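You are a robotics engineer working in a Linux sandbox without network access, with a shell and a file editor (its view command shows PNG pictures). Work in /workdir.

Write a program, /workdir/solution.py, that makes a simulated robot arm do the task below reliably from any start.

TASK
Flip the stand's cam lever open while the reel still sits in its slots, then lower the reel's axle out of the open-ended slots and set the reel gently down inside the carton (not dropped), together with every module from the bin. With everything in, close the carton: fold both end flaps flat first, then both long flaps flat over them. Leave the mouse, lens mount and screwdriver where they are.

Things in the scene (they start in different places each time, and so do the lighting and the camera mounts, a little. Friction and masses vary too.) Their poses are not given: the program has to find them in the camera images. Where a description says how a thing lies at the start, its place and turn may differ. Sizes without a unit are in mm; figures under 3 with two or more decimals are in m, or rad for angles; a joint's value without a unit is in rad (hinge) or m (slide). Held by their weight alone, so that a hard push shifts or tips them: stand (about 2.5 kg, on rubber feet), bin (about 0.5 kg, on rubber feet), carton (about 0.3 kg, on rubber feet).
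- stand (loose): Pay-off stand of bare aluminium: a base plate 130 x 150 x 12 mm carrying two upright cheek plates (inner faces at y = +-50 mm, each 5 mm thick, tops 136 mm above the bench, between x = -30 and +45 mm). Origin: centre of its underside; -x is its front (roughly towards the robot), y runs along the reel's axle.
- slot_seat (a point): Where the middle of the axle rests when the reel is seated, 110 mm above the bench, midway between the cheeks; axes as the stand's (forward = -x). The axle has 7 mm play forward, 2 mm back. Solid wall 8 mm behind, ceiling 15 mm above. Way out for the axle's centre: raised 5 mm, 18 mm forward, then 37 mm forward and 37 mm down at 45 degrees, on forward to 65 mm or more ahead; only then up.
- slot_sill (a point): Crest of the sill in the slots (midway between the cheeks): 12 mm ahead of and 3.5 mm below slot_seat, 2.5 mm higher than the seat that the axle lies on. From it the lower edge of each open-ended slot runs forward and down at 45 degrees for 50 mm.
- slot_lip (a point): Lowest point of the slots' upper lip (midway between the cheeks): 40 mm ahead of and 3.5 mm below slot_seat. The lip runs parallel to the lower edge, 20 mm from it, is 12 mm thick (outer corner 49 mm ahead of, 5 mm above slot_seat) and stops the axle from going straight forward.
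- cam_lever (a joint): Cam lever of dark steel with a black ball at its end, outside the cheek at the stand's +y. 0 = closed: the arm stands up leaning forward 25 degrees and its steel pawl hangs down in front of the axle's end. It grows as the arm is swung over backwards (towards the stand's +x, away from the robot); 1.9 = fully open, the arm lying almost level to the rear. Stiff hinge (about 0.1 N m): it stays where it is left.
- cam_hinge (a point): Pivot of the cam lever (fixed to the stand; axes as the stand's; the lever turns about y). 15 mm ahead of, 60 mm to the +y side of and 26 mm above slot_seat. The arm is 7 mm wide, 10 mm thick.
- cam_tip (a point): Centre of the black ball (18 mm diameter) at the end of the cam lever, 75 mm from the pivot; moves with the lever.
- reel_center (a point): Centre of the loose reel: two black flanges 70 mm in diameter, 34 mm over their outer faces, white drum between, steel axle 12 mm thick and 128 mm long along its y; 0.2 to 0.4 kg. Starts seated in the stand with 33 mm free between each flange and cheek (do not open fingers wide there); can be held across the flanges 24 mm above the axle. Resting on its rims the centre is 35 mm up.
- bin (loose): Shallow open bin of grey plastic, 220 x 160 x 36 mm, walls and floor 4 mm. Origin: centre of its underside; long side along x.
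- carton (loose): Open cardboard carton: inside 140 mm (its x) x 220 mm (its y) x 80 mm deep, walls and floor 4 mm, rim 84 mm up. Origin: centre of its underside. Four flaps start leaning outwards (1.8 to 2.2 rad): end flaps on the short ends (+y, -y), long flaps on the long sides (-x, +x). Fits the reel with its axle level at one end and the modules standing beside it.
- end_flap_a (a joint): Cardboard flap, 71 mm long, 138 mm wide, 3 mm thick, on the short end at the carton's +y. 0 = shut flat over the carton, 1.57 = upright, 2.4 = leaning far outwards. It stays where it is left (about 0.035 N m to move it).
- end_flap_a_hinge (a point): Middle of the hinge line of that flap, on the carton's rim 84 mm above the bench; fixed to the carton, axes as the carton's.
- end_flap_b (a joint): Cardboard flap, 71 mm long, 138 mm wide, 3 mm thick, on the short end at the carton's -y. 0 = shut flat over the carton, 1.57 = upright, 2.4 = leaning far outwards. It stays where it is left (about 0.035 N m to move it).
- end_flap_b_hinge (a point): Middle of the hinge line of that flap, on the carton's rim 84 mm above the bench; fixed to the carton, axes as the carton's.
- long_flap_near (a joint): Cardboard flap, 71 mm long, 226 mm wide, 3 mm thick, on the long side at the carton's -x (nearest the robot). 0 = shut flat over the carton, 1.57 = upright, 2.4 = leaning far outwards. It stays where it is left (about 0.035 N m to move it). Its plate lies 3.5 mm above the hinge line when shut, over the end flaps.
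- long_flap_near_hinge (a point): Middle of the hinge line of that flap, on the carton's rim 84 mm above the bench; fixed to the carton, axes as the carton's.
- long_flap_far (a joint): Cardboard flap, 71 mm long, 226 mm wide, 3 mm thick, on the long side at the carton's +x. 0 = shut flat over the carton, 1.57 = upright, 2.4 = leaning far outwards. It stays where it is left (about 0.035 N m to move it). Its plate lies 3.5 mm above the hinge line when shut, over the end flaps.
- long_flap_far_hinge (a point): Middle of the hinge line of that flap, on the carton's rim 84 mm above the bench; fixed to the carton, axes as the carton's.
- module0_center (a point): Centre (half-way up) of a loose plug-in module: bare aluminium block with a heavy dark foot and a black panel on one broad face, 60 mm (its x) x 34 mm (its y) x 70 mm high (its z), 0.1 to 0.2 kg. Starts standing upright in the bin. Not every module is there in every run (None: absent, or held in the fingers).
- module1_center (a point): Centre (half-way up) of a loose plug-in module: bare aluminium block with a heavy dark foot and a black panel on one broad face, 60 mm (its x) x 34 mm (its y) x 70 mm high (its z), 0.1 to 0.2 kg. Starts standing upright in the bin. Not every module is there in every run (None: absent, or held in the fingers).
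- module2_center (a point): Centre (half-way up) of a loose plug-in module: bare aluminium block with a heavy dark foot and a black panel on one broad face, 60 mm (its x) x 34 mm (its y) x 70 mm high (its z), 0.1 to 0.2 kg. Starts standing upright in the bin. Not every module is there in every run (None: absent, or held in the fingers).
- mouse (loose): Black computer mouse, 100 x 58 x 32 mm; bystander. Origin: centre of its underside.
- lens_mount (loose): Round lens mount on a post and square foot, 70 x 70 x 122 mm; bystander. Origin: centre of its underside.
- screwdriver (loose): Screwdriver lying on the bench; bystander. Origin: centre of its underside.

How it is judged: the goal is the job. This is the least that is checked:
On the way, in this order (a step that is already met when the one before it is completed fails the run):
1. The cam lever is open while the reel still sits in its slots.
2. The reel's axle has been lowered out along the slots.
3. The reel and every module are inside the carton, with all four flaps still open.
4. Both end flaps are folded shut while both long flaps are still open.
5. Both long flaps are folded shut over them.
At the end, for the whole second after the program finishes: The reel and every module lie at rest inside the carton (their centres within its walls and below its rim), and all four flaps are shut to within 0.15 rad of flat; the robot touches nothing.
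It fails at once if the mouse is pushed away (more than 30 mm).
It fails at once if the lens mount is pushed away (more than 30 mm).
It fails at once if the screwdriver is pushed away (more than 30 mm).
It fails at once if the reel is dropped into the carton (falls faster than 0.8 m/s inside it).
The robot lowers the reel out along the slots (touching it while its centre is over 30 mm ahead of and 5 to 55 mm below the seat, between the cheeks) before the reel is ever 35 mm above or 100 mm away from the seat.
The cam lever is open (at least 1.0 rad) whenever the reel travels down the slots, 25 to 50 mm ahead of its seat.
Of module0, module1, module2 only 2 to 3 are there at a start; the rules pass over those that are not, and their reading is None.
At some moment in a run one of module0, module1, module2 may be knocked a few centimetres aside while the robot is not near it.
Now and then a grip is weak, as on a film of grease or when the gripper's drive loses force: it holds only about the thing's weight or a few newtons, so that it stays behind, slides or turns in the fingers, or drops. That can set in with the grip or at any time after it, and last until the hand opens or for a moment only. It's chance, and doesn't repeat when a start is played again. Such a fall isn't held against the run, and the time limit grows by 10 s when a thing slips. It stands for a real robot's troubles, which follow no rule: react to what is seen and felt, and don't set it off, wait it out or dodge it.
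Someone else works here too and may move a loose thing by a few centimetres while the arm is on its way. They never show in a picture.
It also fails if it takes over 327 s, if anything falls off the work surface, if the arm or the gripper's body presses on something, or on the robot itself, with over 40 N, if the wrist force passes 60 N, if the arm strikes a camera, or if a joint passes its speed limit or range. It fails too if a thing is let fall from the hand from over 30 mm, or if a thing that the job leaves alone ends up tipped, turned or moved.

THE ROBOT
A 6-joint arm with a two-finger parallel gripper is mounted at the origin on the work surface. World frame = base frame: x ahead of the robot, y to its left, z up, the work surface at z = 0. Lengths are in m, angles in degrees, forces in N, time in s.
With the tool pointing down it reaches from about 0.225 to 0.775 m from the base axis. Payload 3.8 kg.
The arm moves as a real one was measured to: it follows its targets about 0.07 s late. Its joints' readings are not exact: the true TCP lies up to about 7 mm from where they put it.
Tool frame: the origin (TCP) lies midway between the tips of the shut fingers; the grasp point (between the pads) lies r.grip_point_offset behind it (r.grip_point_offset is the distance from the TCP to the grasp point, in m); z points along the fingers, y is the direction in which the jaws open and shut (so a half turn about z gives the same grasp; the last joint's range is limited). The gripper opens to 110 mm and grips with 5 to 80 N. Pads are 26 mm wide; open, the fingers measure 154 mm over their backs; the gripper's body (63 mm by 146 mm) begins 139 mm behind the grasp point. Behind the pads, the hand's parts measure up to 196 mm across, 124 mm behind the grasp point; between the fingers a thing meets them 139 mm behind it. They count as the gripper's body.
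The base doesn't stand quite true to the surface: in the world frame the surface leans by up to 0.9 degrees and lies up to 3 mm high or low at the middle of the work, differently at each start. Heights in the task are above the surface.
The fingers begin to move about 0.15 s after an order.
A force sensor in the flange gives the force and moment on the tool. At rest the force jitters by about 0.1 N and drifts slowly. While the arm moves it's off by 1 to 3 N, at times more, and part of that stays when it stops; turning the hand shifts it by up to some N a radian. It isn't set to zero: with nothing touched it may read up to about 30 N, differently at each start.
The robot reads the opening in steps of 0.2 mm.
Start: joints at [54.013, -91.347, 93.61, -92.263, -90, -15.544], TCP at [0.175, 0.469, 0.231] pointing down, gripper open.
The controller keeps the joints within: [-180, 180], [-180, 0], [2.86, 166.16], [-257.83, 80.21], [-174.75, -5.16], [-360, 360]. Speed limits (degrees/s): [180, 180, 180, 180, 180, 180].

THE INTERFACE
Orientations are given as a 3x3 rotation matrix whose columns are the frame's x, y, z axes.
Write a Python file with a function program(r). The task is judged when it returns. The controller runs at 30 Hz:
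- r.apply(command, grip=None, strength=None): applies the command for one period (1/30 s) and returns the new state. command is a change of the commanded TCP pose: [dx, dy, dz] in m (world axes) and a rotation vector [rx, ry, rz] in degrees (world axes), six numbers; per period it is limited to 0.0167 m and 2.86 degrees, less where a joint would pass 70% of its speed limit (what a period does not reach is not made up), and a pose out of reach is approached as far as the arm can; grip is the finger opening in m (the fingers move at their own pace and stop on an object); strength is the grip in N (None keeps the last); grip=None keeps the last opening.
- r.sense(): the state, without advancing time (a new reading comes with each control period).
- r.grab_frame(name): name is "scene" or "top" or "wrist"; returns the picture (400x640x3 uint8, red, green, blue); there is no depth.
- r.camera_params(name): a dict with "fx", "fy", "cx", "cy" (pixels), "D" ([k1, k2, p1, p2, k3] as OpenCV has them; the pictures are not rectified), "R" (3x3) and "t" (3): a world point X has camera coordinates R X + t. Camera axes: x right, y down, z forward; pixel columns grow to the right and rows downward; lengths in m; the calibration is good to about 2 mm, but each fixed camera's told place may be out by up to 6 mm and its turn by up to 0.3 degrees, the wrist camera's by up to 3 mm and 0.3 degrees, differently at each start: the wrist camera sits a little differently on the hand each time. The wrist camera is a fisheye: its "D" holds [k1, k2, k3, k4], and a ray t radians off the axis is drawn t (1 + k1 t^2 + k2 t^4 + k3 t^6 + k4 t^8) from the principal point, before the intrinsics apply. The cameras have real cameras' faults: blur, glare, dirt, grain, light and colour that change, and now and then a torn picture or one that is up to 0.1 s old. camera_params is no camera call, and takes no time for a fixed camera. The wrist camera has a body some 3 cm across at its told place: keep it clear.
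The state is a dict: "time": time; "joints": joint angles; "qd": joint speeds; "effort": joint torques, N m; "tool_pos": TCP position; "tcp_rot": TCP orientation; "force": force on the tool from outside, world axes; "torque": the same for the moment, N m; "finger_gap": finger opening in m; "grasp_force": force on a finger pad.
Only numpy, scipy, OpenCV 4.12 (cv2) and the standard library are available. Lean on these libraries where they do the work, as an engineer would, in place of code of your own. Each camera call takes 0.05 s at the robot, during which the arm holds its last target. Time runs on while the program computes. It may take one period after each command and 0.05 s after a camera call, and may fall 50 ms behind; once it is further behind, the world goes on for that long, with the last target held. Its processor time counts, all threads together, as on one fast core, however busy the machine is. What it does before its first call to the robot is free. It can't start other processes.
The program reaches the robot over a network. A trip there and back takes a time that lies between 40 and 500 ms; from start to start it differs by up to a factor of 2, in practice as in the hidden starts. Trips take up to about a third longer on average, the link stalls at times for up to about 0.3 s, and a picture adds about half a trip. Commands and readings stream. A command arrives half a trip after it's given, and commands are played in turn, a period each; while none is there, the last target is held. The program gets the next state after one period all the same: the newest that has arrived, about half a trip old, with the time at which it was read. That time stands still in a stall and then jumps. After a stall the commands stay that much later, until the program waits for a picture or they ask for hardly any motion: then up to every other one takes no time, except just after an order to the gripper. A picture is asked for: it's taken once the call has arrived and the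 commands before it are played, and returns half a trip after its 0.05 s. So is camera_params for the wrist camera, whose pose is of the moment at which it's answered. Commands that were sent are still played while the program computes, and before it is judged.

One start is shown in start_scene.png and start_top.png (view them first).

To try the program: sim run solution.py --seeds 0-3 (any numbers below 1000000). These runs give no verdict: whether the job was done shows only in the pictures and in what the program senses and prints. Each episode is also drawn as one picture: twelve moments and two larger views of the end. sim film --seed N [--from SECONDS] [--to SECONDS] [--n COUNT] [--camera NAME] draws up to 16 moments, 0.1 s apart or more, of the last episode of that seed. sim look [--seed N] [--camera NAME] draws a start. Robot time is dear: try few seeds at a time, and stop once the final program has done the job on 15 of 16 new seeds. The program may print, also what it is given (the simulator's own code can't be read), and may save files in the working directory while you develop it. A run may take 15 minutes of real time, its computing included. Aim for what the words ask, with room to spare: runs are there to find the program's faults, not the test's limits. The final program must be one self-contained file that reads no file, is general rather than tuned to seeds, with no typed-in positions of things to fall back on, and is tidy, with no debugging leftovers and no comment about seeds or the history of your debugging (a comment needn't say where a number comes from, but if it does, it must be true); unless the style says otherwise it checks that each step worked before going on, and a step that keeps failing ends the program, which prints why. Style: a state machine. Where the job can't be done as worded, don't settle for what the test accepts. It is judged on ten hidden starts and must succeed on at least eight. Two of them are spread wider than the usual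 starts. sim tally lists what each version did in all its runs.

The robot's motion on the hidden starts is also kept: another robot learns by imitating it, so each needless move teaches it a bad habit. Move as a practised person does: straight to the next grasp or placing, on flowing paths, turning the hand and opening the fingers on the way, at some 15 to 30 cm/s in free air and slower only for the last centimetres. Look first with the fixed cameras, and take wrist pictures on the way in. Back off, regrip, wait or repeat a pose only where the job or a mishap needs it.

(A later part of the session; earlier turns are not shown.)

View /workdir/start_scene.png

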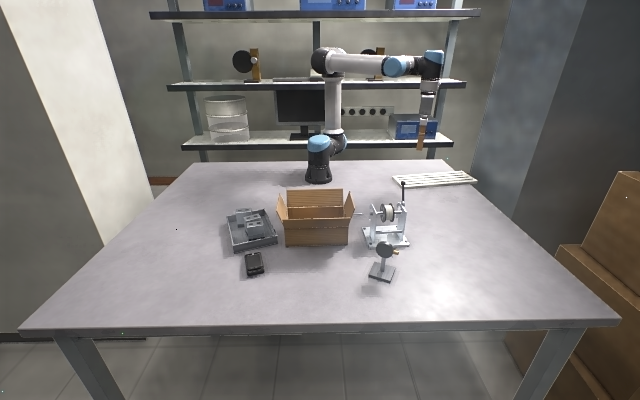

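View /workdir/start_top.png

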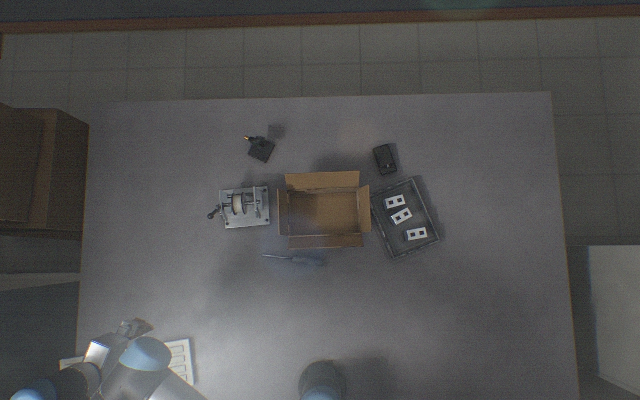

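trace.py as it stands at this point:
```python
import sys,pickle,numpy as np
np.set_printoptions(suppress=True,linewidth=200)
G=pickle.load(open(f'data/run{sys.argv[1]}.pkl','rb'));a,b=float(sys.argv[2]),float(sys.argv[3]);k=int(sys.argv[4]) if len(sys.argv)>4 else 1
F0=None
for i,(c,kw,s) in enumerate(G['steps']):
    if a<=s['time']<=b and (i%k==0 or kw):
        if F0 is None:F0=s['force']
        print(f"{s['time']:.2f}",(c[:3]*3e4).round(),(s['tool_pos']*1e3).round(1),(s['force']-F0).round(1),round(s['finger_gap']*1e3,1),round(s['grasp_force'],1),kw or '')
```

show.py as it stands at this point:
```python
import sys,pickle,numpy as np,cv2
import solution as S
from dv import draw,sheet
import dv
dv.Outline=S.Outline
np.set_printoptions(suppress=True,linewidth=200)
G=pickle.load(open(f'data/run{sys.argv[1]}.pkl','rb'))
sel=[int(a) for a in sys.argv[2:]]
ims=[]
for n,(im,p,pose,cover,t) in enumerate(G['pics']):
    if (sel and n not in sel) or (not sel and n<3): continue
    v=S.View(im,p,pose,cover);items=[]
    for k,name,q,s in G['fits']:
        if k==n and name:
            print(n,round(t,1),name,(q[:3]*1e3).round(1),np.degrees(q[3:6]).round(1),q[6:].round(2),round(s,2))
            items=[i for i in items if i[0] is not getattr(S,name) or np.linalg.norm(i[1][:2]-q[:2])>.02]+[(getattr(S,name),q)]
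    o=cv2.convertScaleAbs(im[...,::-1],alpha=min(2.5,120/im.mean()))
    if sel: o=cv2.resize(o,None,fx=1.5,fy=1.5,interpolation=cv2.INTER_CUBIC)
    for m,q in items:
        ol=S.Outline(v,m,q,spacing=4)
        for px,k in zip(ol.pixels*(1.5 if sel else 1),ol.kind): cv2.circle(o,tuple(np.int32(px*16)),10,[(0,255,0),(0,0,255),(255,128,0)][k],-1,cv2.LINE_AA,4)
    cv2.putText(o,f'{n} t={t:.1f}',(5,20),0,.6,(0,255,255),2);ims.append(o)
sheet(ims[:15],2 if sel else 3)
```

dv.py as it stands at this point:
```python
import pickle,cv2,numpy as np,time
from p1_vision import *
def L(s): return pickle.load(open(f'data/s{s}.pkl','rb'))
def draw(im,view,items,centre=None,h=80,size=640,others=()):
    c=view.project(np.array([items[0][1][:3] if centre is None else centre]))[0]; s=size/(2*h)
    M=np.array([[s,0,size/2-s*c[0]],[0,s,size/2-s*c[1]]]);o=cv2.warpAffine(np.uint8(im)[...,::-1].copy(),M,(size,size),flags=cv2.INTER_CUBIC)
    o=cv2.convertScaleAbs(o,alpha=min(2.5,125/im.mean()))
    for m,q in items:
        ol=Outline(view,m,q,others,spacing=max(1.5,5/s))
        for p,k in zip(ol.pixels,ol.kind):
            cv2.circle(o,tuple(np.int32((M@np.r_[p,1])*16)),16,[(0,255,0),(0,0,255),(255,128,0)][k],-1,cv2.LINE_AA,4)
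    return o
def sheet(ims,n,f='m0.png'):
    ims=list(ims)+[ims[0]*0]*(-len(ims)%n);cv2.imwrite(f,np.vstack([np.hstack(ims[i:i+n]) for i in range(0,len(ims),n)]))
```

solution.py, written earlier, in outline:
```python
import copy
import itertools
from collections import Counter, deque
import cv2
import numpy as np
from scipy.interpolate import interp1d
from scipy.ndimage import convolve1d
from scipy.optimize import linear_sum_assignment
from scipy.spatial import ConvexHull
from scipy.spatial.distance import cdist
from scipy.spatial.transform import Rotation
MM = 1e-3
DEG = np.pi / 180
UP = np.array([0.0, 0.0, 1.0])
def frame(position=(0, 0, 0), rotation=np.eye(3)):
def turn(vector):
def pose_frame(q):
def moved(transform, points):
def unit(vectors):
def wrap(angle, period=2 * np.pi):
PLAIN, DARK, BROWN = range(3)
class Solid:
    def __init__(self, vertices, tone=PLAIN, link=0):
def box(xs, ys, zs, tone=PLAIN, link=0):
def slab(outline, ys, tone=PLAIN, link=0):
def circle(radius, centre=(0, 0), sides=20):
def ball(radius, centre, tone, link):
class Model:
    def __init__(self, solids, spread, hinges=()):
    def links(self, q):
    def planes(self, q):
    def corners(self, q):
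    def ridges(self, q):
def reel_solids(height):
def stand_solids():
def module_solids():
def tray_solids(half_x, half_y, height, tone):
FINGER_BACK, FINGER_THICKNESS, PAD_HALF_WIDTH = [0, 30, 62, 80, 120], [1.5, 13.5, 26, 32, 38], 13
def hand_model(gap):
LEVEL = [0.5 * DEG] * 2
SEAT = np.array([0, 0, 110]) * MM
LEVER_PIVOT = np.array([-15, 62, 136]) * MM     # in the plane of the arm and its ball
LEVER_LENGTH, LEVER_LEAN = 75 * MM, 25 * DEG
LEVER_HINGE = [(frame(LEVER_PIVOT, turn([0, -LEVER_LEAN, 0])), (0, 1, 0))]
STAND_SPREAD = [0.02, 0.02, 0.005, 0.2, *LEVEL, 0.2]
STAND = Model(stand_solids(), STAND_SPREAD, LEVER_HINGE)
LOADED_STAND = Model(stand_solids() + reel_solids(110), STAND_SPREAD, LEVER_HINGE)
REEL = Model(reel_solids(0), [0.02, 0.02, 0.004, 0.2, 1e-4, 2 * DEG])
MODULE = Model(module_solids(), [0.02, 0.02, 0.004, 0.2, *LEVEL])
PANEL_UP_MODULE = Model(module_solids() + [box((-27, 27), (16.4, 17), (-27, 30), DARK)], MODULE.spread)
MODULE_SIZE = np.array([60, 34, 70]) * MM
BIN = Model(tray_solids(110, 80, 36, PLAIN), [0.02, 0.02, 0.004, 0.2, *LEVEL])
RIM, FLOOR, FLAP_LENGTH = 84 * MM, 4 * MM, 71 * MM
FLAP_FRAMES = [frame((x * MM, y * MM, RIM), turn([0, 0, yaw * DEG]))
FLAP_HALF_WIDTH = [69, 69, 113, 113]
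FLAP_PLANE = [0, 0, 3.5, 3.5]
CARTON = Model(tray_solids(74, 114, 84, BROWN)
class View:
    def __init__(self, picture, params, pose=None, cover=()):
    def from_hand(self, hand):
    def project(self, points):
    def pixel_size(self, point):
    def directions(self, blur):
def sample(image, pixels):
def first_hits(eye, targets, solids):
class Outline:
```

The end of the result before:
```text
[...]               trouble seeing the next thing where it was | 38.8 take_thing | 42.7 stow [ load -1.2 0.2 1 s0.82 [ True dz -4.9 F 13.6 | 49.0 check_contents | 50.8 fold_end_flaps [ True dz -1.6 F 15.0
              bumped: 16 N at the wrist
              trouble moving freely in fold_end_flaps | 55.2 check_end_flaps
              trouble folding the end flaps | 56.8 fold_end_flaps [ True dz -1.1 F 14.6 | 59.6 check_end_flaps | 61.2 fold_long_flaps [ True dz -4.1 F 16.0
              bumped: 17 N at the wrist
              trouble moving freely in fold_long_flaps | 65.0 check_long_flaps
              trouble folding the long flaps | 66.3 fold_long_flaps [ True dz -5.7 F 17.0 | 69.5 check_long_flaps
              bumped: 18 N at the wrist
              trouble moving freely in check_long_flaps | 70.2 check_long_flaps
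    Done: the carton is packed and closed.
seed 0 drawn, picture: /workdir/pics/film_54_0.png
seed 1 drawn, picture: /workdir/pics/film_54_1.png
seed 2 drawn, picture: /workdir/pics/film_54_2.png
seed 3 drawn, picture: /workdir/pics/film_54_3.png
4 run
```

```bash
cd /workdir; python3 trace.py 0 30.8 34.4 3; python3 show.py 0 6 7 | head -20; echo; python3 trace.py 1 32.3 34.8 3;  python3 trace.py 3 53.8 54.8 2; python3 trace.py 3 63.6 64.6 2;  python3 show.py 1
```

View /workdir/m0.png

```text
30.88 [ 93. -95. -44.] [616.9 -56.5 137.7] [0. 0. 0.] 59.2 14.0 
30.98 [ 36. -36. -92.] [624.9 -64.6 136.5] [ 0.8 -0.5  0.4] 59.2 14.0 
31.08 [   2.   -2. -118.] [634.4 -74.3 132.8] [ 2.  -1.8  0.7] 59.2 14.0 
31.18 [   0.    0. -120.] [639.4 -79.5 124.6] [ 2.  -1.7  0.4] 59.2 14.0 
31.28 [   0.    0. -120.] [640.3 -80.5 113.4] [ 1.7 -0.4 -0.5] 59.2 14.0 
31.38 [   0.    0. -115.] [640.3 -80.4 101.4] [ 1.3 -0.8 -0.4] 59.2 14.0 
31.48 [  0.   0. -92.] [640.2 -80.4  89.4] [ 0.9 -1.2  0.5] 59.2 14.0 
31.51 [  0.   0. -82.] [640.2 -80.4  86.3] [ 0.8 -0.8  0.4] 59.2 14.0 {'strength': 6}
31.58 [  0.   0. -67.] [640.2 -80.4  77.7] [ 1.  -1.1 -0.6] 59.2 14.0 
31.68 [  0.   0. -56.] [640.1 -80.3  67.9] [ 1.6 -0.7 -0.7] 59.6 6.0 
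31.78 [  0.   0. -36.] [640.1 -80.4  60.6] [ 1.7 -0.8 -0.4] 59.6 6.0 
31.88 [  0.   0. -15.] [640.2 -80.4  55. ] [ 1.4 -0.8  0.2] 59.4 6.0 
31.98 [  0.   0. -10.] [640.3 -80.4  51. ] [ 1.5 -1.2  1.3] 59.6 6.0 
32.08 [  0.   0. -10.] [640.3 -80.4  49. ] [ 1.5 -1.   1.8] 59.6 6.0 
32.18 [  0.   0. -10.] [640.3 -80.4  47.8] [ 1.5 -1.2  2. ] 59.6 6.0 
32.28 [  0.   0. -10.] [640.4 -80.4  46.9] [ 1.6 -1.   1.8] 59.6 6.0 
32.38 [  0.   0. -10.] [640.3 -80.4  45.9] [ 1.4 -0.9  1.7] 59.6 6.0 
32.48 [  0.   0. -10.] [640.3 -80.4  44.9] [ 1.2 -0.7  1.8] 59.6 6.0 
32.58 [  0.   0. -10.] [640.4 -80.4  43.9] [ 1.4 -0.9  1.7] 59.6 6.0 
32.68 [  0.   0. -10.] [640.3 -80.4  42.8] [ 1.3 -1.2  2. ] 59.6 6.0 
32.78 [  0.   0. -10.] [640.3 -80.4  41.9] [ 1.1 -1.1  2.3] 59.6 6.0 
32.88 [  0.   0. -10.] [640.3 -80.4  40.9] [ 1.2 -1.   2. ] 59.6 6.0 
32.98 [  0.   0. -10.] [640.4 -80.4  39.9] [ 0.9 -0.7  2.2] 59.8 6.0 
33.08 [  0.   0. -10.] [640.3 -80.3  38.8] [ 1.3 -0.6  2.2] 59.8 6.0 
33.18 [  0.   0. -10.] [640.4 -80.3  37.9] [ 1.5 -0.3  2.3] 59.8 6.0 
33.28 [  0.   0. -10.] [640.3 -80.3  36.8] [ 1.4 -0.3  1.9] 59.8 6.0 
33.38 [  0.   0. -10.] [640.3 -80.3  35.9] [ 1.4 -0.3  1.8] 59.8 6.0 
33.48 [  0.   0. -10.] [640.3 -80.3  34.8] [ 1.4 -0.2  1.8] 59.8 6.0 
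33.58 [  0.   0. -10.] [640.4 -80.4  33.9] [ 1.2 -0.5  1.7] 59.8 6.0 
33.68 [  0.   0. -10.] [640.4 -80.4  32.9] [ 1.5 -0.5  1.6] 59.8 6.0 
33.78 [  0.   0. -10.] [640.4 -80.3  31.9] [ 1.4 -0.5  1.5] 59.8 6.0 
33.88 [  0.   0. -10.] [640.3 -80.4  30.8] [ 1.3 -0.9  1.9] 59.8 6.0 
33.98 [  0.   0. -10.] [640.4 -80.3  29.9] [ 1.3 -0.7  1.8] 59.8 6.0 
34.08 [ 1.  0. 16.] [640.6 -80.5  29.3] [-0.4 -1.2  9.7] 59.8 6.0 
34.18 [0. 0. 0.] [640.8 -80.6  28.7] [-1.  -0.4 11.5] 59.8 6.0 
34.22 [0. 0. 0.] [640.8 -80.5  28.6] [-0.9 -0.6 11.4] 59.8 6.0 {'grip': 0.06722, 'strength': None}
34.28 [0. 0. 0.] [640.6 -80.4  29.1] [ 1.4 -1.1  0.1] 59.8 6.0 
34.38 [0. 0. 0.] [640.5 -80.4  29.7] [ 1.6 -1.3  0. ] 59.8 6.0 
6 24.4 MODULE [ 441.1 -356.6   34.5] [73.5 -0.1  0.3] [] 0.75
6 24.4 MODULE [ 496.  -362.4   34.3] [58.  -0.   0.3] [] 0.68
6 24.4 MODULE [ 561.2 -373.6   34.8] [74.5 -0.  -0.2] [] 0.72
7 29.5 CARTON [591.1 -33.1  -1.6] [ 4.6  0.4 -0. ] [2.21 1.92 2.   1.87] 0.58
7 29.5 CARTON [590.8 -33.2  -1.3] [ 4.6  0.6 -0. ] [2.2  1.91 1.93 1.86] 0.57
7 29.5 REEL [595.   27.3  36.6] [-50.1   0.   -0.6] [] 0.31
7 29.5 REEL [595.   27.3  36.6] [-50.1   0.   -0.6] [] 0.31

32.38 [ 56.  59. -74.] [669.4 101.6 133.5] [0. 0. 0.] 59.2 14.0 
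32.48 [   9.    9. -113.] [678.2 110.7 131.4] [0.5 0.2 0.5] 59.2 14.0 
32.58 [   0.    0. -120.] [685.8 118.7 125.9] [1.9 0.9 0.5] 59.2 14.0 
32.67 [   0.    0. -120.] [688.5 121.6 115.9] [1.2 0.7 0.6] 59.2 14.0 
32.77 [   0.    0. -120.] [688.6 121.8 104. ] [0.4 0.9 0.1] 59.2 14.0 
32.88 [   0.    0. -107.] [688.6 121.7  92. ] [0.7 0.4 1.1] 59.2 14.0 
32.98 [  0.   0. -79.] [688.6 121.7  80.1] [0.4 0.5 0.7] 59.2 14.0 {'strength': 6}
33.08 [  0.   0. -61.] [688.6 121.7  68.7] [ 0.4 -0.  -0.2] 59.2 14.0 
33.17 [  0.   0. -49.] [688.5 121.7  59.6] [0.8 0.5 0.1] 59.8 6.0 
33.27 [  0.   0. -26.] [688.5 121.7  52.8] [1.1 0.1 0.3] 59.8 6.0 
33.38 [  0.   0. -11.] [688.6 121.7  47.4] [ 0.7 -0.1 -0.5] 59.8 6.0 
33.48 [  0.   0. -10.] [688.5 121.7  43.8] [ 0.8  0.2 -0.6] 59.8 6.0 
33.58 [  0.   0. -10.] [688.6 121.7  42.2] [0.6 0.2 0.2] 59.8 6.0 
33.67 [  0.   0. -10.] [688.6 121.7  41.1] [0.9 0.5 0.2] 59.8 6.0 
33.77 [  0.   0. -10.] [688.6 121.7  40.2] [ 0.8  0.4 -0.1] 59.8 6.0 
33.88 [  0.   0. -10.] [688.6 121.7  39.1] [0.7 0.2 0.3] 59.8 6.0 
33.98 [  0.   0. -10.] [688.6 121.7  38.2] [ 1.1 -0.1 -0.1] 59.8 6.0 
34.08 [  0.   0. -10.] [688.6 121.7  37.2] [ 1.  -0.1  0.2] 59.8 6.0 
34.17 [  0.   0. -10.] [688.6 121.7  36.2] [ 0.9  0.1 -0. ] 59.8 6.0 
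34.27 [  0.   0. -10.] [688.6 121.7  35.2] [0.8 0.2 0.5] 59.8 6.0 
34.38 [  0.   0. -10.] [688.6 121.7  34.2] [ 0.8 -0.2  0.3] 59.8 6.0 
34.48 [  0.   0. -10.] [688.6 121.7  33.2] [0.9 0.2 0.3] 59.8 6.0 
34.58 [-0.  0. 16.] [688.8 121.8  32.6] [-0.7  1.2  7.4] 59.8 6.0 
34.67 [0. 0. 0.] [689.1 121.9  32.1] [-2.8  0.9 13.1] 59.8 6.0 
34.71 [0. 0. 0.] [689.1 121.9  32. ] [-2.5  0.8 12.4] 59.8 6.0 {'grip': 0.06722, 'strength': None}
34.77 [0. 0. 0.] [689.  121.9  32.4] [0.8 0.9 2.2] 59.8 6.0 
53.82 [  0.  12. -56.] [486.5  80.7 104.9] [0. 0. 0.] 0.5 0.4 
53.88 [  0.   7. -38.] [486.5  84.6  97.5] [ 0.1  0.3 -0.6] 0.5 0.4 
53.95 [  0.   2. -17.] [486.4  86.9  91.6] [ 0.3  1.1 -0.2] 0.5 0.3 
54.02 [  0.   0. -10.] [486.5  88.   87.2] [-0.9  0.  -0.4] 0.5 0.3 
54.08 [  0.   0. -10.] [486.5  88.7  83.8] [-0.2  0.8 -0. ] 0.5 0.3 
54.15 [  0.   0. -10.] [486.6  89.1  81.5] [-0.3  0.5 -0. ] 0.5 0.3 
54.21 [  0.   0. -10.] [486.6  89.2  80.4] [-0.2  0.9  0.3] 0.5 0.3 
54.28 [  0.   0. -10.] [486.7  89.3  79.7] [-1.   0.3  4.3] 0.5 2.1 
54.34 [ 0. -0. 18.] [486.8  89.2  79.3] [-2.2  0.7  7.7] 0.5 4.0 
54.42 [ 0. -0. 18.] [486.9  89.3  78.8] [-3.9  0.8 12.5] 0.5 6.4 
54.48 [0. 0. 0.] [487.1  89.2  78.5] [-5.8  1.  17.5] 0.5 8.8 
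54.55 [0. 0. 0.] [487.   89.2  78.4] [-5.6  0.7 16.6] 0.5 8.6 
54.62 [-4. -0.  6.] [486.9  89.2  79.4] [-3.   0.9  6.5] 0.5 3.1 
54.68 [0. 0. 0.] [486.8  89.2  79.9] [-1.8  0.8  2.3] 0.5 1.3 
54.75 [0. 0. 0.] [486.7  89.2  79.9] [-1.2  1.   2.1] 0.5 1.2 
63.60 [  0.   0. -10.] [461.7 148.7  92. ] [0. 0. 0.] 0.5 0.3 
63.67 [  0.   0. -10.] [462.5 148.6  89. ] [ 0.3 -0.3 -0.3] 0.5 0.3 
63.73 [  0.   0. -10.] [462.9 148.6  87. ] [ 0.5 -0.2 -0. ] 0.5 0.3 
63.80 [  0.   0. -10.] [463.  148.7  86.1] [0.2 0.2 0. ] 0.5 0.3 
63.87 [  0.   0. -10.] [463.1 148.7  85.5] [ 0.1 -0.1 -0.2] 0.5 0.3 
63.92 [  0.   0. -10.] [463.1 148.7  84.9] [ 0.4 -0.2  0.1] 0.5 0.3 
64.00 [  0.   0. -10.] [463.1 148.7  84.2] [ 0.1 -0.2 -0.2] 0.5 0.3 
64.07 [  0.   0. -10.] [463.1 148.7  83.5] [ 0.4 -0.5  0.3] 0.5 0.7 
64.13 [0. 0. 0.] [463.2 148.7  83. ] [-0.6 -0.3  5.8] 0.5 3.1 
64.20 [ 2.  0. 37.] [463.4 148.7  82.6] [-2.5 -0.5 10.8] 0.5 5.7 
64.27 [0. 0. 0.] [463.5 148.7  82.2] [-4.7 -0.6 15.9] 0.5 8.3 
64.33 [0. 0. 0.] [463.6 148.7  81.9] [-6.1 -0.6 20.2] 0.5 10.4 
64.40 [-4.  1. 11.] [463.4 148.7  82.4] [-3.9 -0.7 11.6] 0.5 6.2 
64.47 [0. 0. 0.] [463.4 148.7  83.3] [-1.2 -0.   2.4] 0.5 1.4 
64.53 [0. 0. 0.] [463.3 148.7  83.4] [-0.7 -0.1  1.4] 0.5 1.1 
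64.60 [0. 0. 0.] [463.2 148.7  83.5] [0.2 0.1 0.3] 0.5 0.5 
3 7.1 LOADED_STAND [ 588.1 -225.3   -7.2] [11.4  0.6  0.3] [0.04] 0.64
3 7.1 LOADED_STAND [ 587.9 -225.1   -7.1] [11.4  0.9  0.4] [0.02] 0.63
4 12.3 LOADED_STAND [ 587.2 -224.9   -5.5] [11.5  0.7  0.4] [1.83] 0.64
4 12.3 REEL [ 589.2 -226.   104.5] [11.5  0.   0. ] [] 0.74
5 18.7 CARTON [640.9  74.   -6.8] [-4.   0.3  0. ] [2.18 1.86 2.05 2.16] 0.65
5 18.7 CARTON [640.8  74.   -6.8] [-4.   0.4  0. ] [2.18 1.87 2.05 2.16] 0.64
6 25.5 MODULE [487.5 388.3  32.6] [114.9  -0.1   0. ] [] 0.63
6 25.5 MODULE [368.3 336.4  30.6] [120.4  -0.    0.4] [] 0.71
6 25.5 MODULE [421.8 365.7  31.6] [115.    0.    0.5] [] 0.48
7 30.6 CARTON [640.   75.1  -5.9] [-4.   0.8  0.2] [2.17 2.06 2.   2.14] 0.69
7 30.6 CARTON [639.4  75.3  -5.7] [-4.   1.1  0.4] [2.17 2.06 1.6  2.13] 0.71
7 30.6 REEL [637.   22.1  32.1] [50.7  0.   2.1] [] 0.65
8 38.0 MODULE [487.  388.2  33.1] [114.7  -0.   -0. ] [] 0.58
8 38.0 MODULE [420.2 365.3  30.2] [115.3  -0.    0.4] [] 0.72
9 43.0 CARTON [639.6  76.7  -7.1] [-3.6  0.6  0. ] [2.17 2.08 1.58 2.15] 0.6
9 43.0 CARTON [639.1  76.8  -6.9] [-3.6  0.9  0.1] [2.17 2.07 1.68 2.15] 0.61
9 43.0 MODULE [660.2 154.4  30.2] [79.1 -0.   0.4] [] 0.76
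9 43.0 REEL [638.1  21.2  29.7] [51.7  0.  -1.8] [] 0.53
10 49.6 MODULE [485.1 387.6  30. ] [114.9  -0.    0.4] [] 0.7
11 54.6 CARTON [640.1  76.9  -7.1] [-3.5  0.6  0.3] [2.18 2.08 1.69 2.14] 0.67
11 54.6 CARTON [639.5  77.1  -6.8] [-3.5  1.   0.5] [2.18 2.07 2.02 2.14] 0.66
11 54.6 MODULE [660.1 154.4  30.8] [79.1  0.1  0.4] [] 0.81
11 54.6 REEL [636.1  21.9  28.5] [51.1  0.   1.5] [] 0.65
11 54.6 MODULE [613.6 130.1  33.7] [79.7  0.   0. ] [] 0.47
12 59.9 CARTON [639.9  77.2  -7.5] [-3.6  0.5  0.3] [2.18 2.06 2.03 2.16] 0.65
12 59.9 CARTON [639.8  77.2  -7.5] [-3.6  0.7  0.3] [2.18 2.06 2.03 2.16] 0.64
12 59.9 MODULE [615.1 129.6  32. ] [85.5 -0.   0.2] [] 0.59
12 59.9 MODULE [690.1  84.4  32.1] [86.3 -0.   0. ] [] 0.95
12 59.9 MODULE [660.8 154.6  30.7] [80.4 -0.1  0.3] [] 0.45
12 59.9 REEL [638.3  20.5  26.4] [51.6  0.   0.4] [] 0.65
13 67.5 CARTON [639.9  76.9  -5.8] [-3.5  0.2  0. ] [0.02 0.01 2.01 2.16] 0.68
13 67.5 CARTON [639.7  77.   -5.8] [-3.5  0.3  0.1] [0.02 0.02 2.01 2.16] 0.67
14 74.6 CARTON [640.3  76.9  -4.5] [-3.5  0.3  0. ] [0.02 0.02 0.04 0.02] 0.89
14 74.6 CARTON [640.1  77.   -4.7] [-3.5  0.5  0.1] [0.02 0.02 0.04 0.03] 0.89
```

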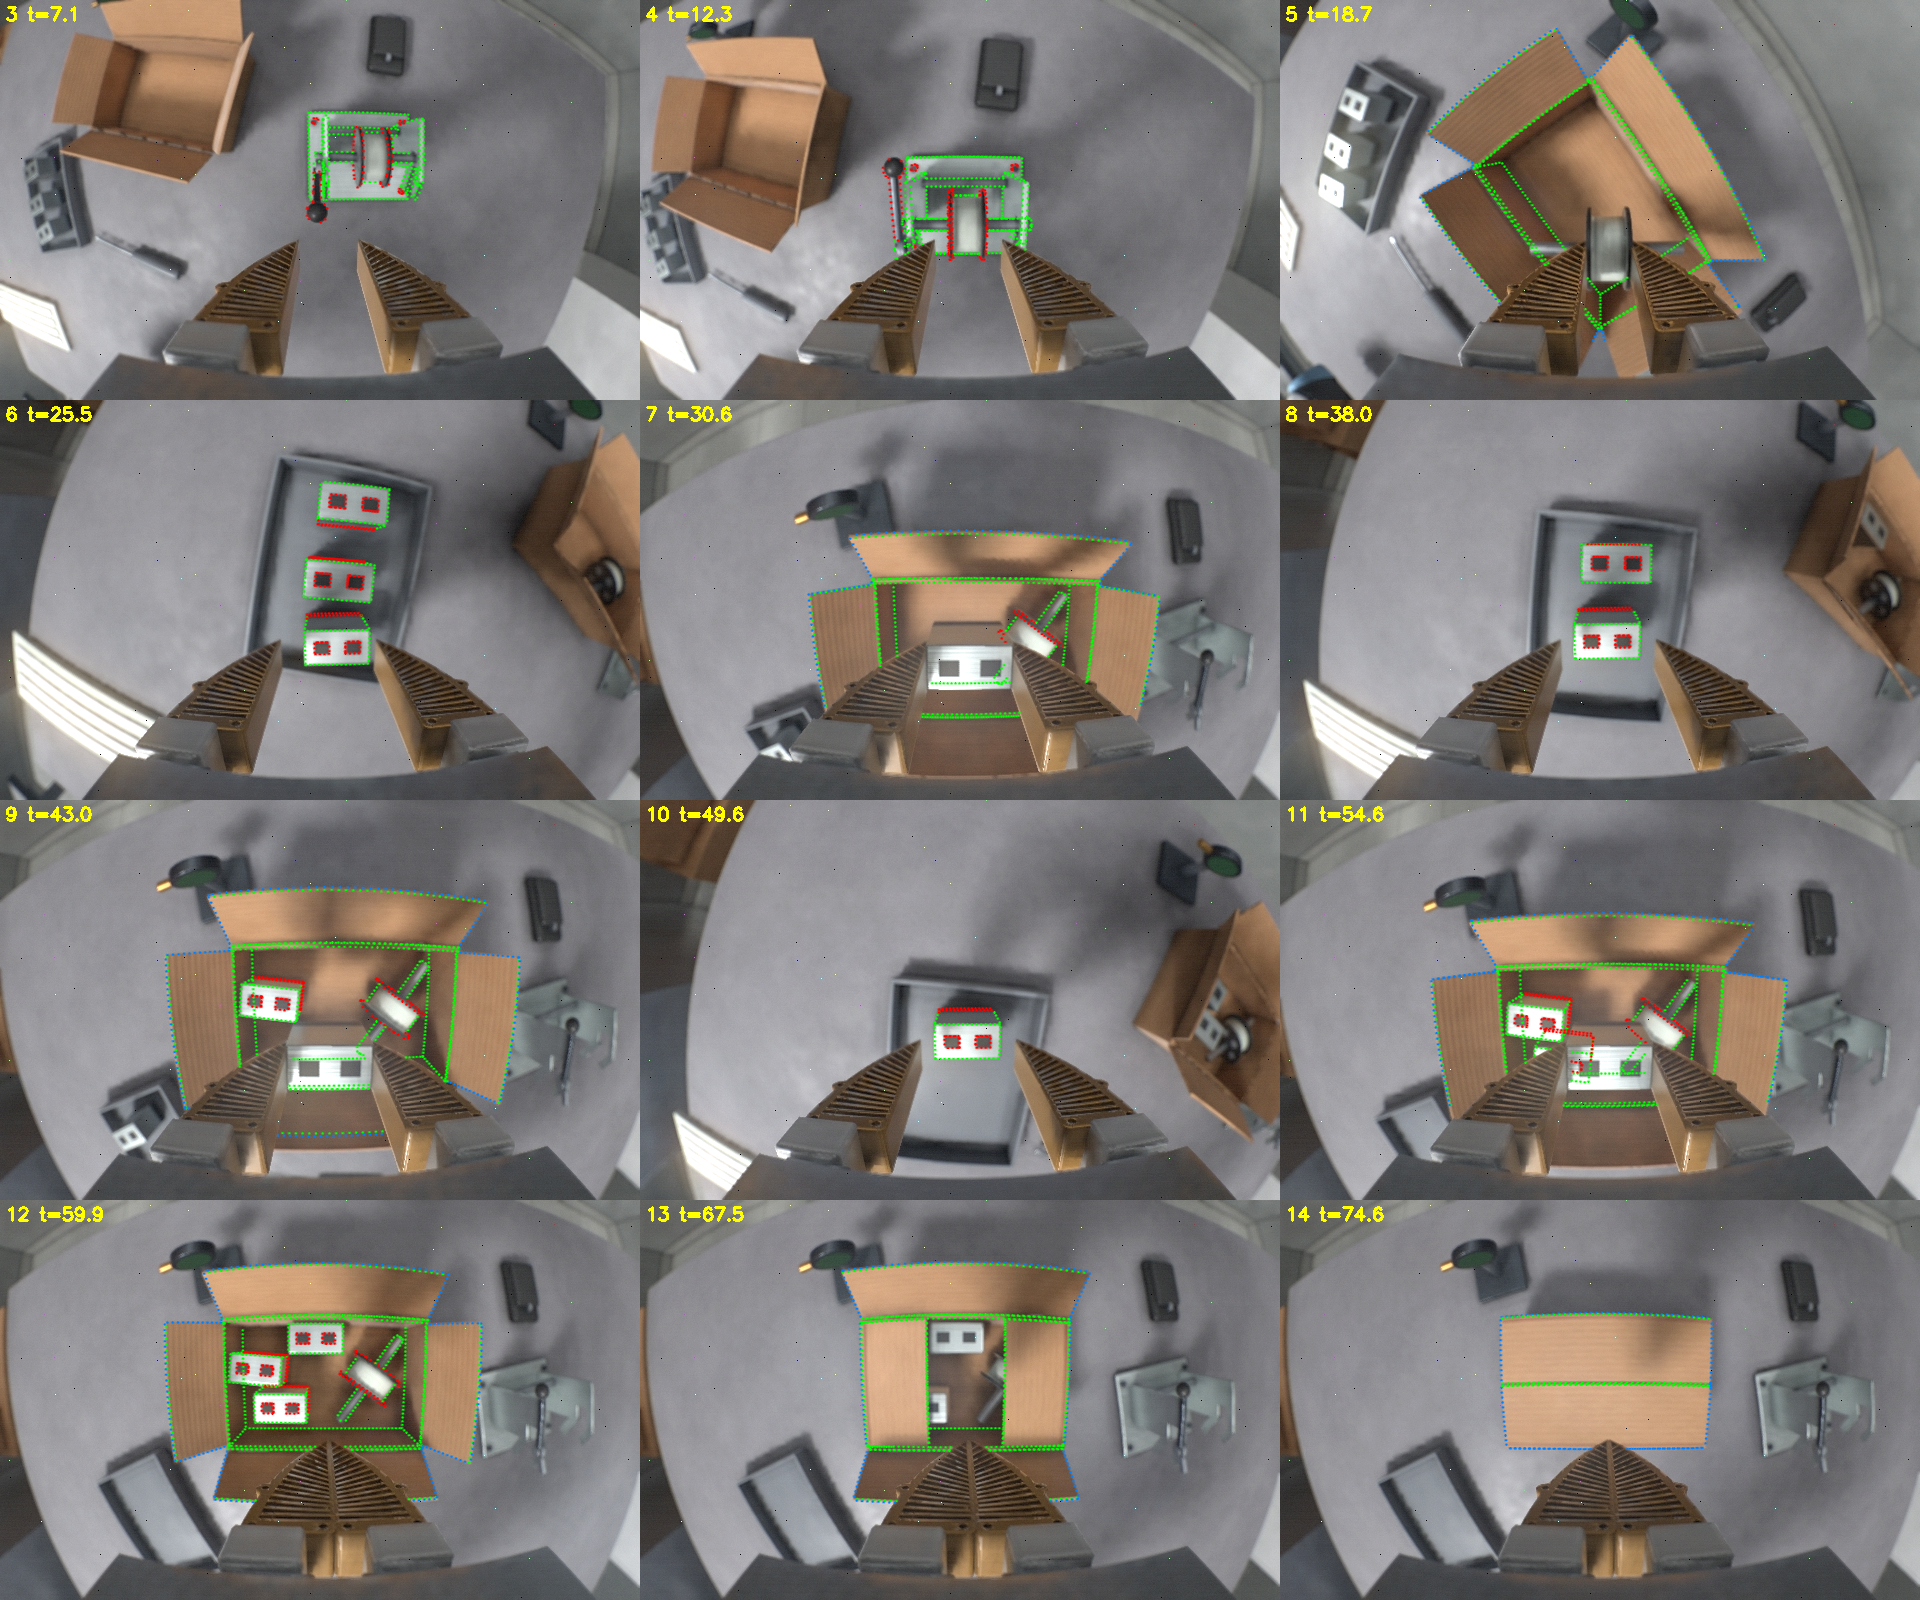

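```bash
cd /workdir; export OMP_NUM_THREADS=1 OPENBLAS_NUM_THREADS=1; cat > t8.py <<'E'
import pickle,numpy as np
from solution import *
import dv;dv.Outline=Outline
np.set_printoptions(suppress=True,linewidth=200,precision=1)
ims=[]
for s in range(4):
    G=pickle.load(open(f'data/run{s}.pkl','rb'));done=set()
    for n,name,q,sc in G['fits']:
        if n==2 and name=='BIN' or n==0 and name=='BIN': qb=q
        if abs(n)>2 and name=='MODULE' and sc>.45:
            im,p,pose,cover,t=G['pics'][abs(n)];v=View(im,p,pose,cover)
            incarton=any(f[0]==abs(n) and f[1]=='CARTON' for f in G['fits'])
            if n<0:
                st=min((x[2] for x in G['steps']),key=lambda x:abs(x['time']-t));hand=np.r_[st['tool_pos'],Rotation.from_matrix(st['tcp_rot']@TOOL_DOWN).as_euler('ZYX')];v=v.from_hand(hand)
            elif incarton: continue
            r=[]
            for dz in (-8,0,8):
                g=q.copy();g[:3]+=(v.eye-q[:3])/(v.eye-q[:3])[2]*dz*MM
                r.append(refine([v],MODULE,g,spread=[.02,.02,.03,.2,.002,.002],reaches=(2,1.5,1,1))[0][2]*1e3)
            b=''
            if n>0 and n not in done:
                done.add(n);g=qb.copy();g[2]=q[2]-.039;b=track(v,BIN,g,planes_of([(MODULE,f[2]) for f in G['fits'] if f[0]==n and f[1]=='MODULE']));b=b[2]*1e3+39 if b is not None else None
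            print(s,n,round(q[2]*1e3,1),np.array(r),b)
            if s==1 and len(ims)<6: ims.append(dv.draw(im,v,[(MODULE,q)],q[:3]+[0,0,.02],h=60))
dv.sheet(ims,3)
E
python3 t8.py; cat > t9.py <<'E'
import pickle,numpy as np,cProfile,pstats,sys,time
import solution as S
class R:
    def __init__(s,d): s.d=d
    def sense(s): return s.d['s']
    def camera_params(s,n): return s.d[n+'_p']
    def grab_frame(s,n): return s.d[n][0]
if __name__=='__main__':
  j=S.Job(R(pickle.load(open('data/s1.pkl','rb'))))
  cProfile.run('j.survey()','prof');pstats.Stats('prof').sort_stats('cumtime').print_stats(28)
E
python3 t9.py | cut -c1-150
```

View /workdir/m0.png

```text
0 6 34.5 [32.3 32.5 33. ] 31.349744411373486
0 6 34.3 [32.7 32.9 33.1] 
0 6 34.8 [33.9 33.9 34.1] 
0 -7 -8.2 [-18.7 -18.8 -18.7] 
0 8 34.8 [29.9 30.  30.2] 34.14579513446081
0 8 37.0 [36.7 36.7 36.7] 
0 -9 -7.4 [-8.7 -8.6 -8.6] 
0 10 34.2 [30.6 30.5 31.1] 33.31780908401685
0 -11 -7.4 [-11.1 -10.9 -10.9] 
0 -12 -7.5 [-8.6 -8.2 -8.7] 
1 6 32.6 [33.  33.2 33.2] 34.809236720763444
1 6 30.6 [29.4 29.4 29.4] 
1 6 31.6 [31.4 31.6 31.7] 
1 -7 -6.6 [-7.3 -7.4 -7.2] 
1 8 33.1 [32.3 32.6 32.9] 34.459079123019514
1 8 30.2 [27.  27.2 27.4] 
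1 -9 -6.5 [-6.3 -6.3 -6.3] 
1 10 30.0 [26.4 26.7 26.9] 34.08903452415414
1 -11 -6.8 [-6.7 -6.6 -6.6] 
2 6 28.9 [27.4 27.5 27.6] 28.614523748541764
2 6 29.5 [23.8 24.5 24.5] 
2 -7 -6.2 [-6.5 -6.4 -6.4] 
2 8 29.6 [23.2 23.4 23.9] 29.28957079973418
2 -9 -6.5 [-6.8 -6.8 -6.6] 
3 6 29.3 [27.3 27.5 27.6] 32.32160245872706
3 6 29.1 [27.7 27.4 27.8] 
3 -7 -6.0 [-7.  -6.4 -6.7] 
3 9 30.0 [28.4 29.4 29.7] 30.8697396602781
3 -10 -6.2 [-7.1 -6.9 -8.3] 
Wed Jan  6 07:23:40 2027    prof

         90040 function calls (89764 primitive calls) in 2.721 seconds

   Ordered by: cumulative time
   List reduced from 235 to 28 due to restriction <28>

   ncalls  tottime  percall  cumtime  percall filename:lineno(function)
        1    0.000    0.000    2.721    2.721 {built-in method builtins.exec}
        1    0.000    0.000    2.721    2.721 <string>:1(<module>)
        1    0.002    0.002    2.721    2.721 /workdir/solution.py:1020(survey)
        2    0.000    0.000    1.233    0.617 /workdir/solution.py:1031(best)
       12    0.240    0.020    1.207    0.101 /workdir/solution.py:389(search)
      149    0.092    0.001    0.774    0.005 /workdir/solution.py:278(__init__)
     3151    0.561    0.000    0.561    0.000 {method 'reduce' of 'numpy.ufunc' objects}
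        2    0.004    0.002    0.556    0.278 /workdir/solution.py:844(fixed_view)
        1    0.000    0.000    0.373    0.373 /workdir/solution.py:493(standing_modules)
      124    0.076    0.001    0.365    0.003 /workdir/solution.py:320(agreement)
        1    0.009    0.009    0.349    0.349 /workdir/solution.py:465(match)
       45    0.333    0.007    0.333    0.007 {filter2D}
        7    0.010    0.001    0.323    0.046 /workdir/solution.py:353(refine)
      943    0.008    0.000    0.281    0.000 /workdir/solution.py:236(project)
      904    0.253    0.000    0.253    0.000 {projectPoints}
      149    0.082    0.001    0.249    0.002 /workdir/solution.py:261(first_hits)
      235    0.219    0.001    0.219    0.001 {remap}
      232    0.001    0.000    0.218    0.001 /workdir/solution.py:257(sample)
      522    0.026    0.000    0.179    0.000 /workdir/solution.py:105(links)
        4    0.003    0.001    0.154    0.038 /workdir/solution.py:419(scan_joint)
        3    0.021    0.007    0.152    0.051 /workdir/solution.py:208(__init__)
        1    0.000    0.000    0.148    0.148 /workdir/solution.py:857(calibrate_wrist)
      298    0.129    0.000    0.129    0.000 {method 'reduceat' of 'numpy.ufunc' objects}
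     2503    0.006    0.000    0.115    0.000 /workdir/solution.py:35(turn)
     2503    0.104    0.000    0.104    0.000 {Rodrigues}
      522    0.012    0.000    0.089    0.000 /workdir/solution.py:39(pose_frame)
```

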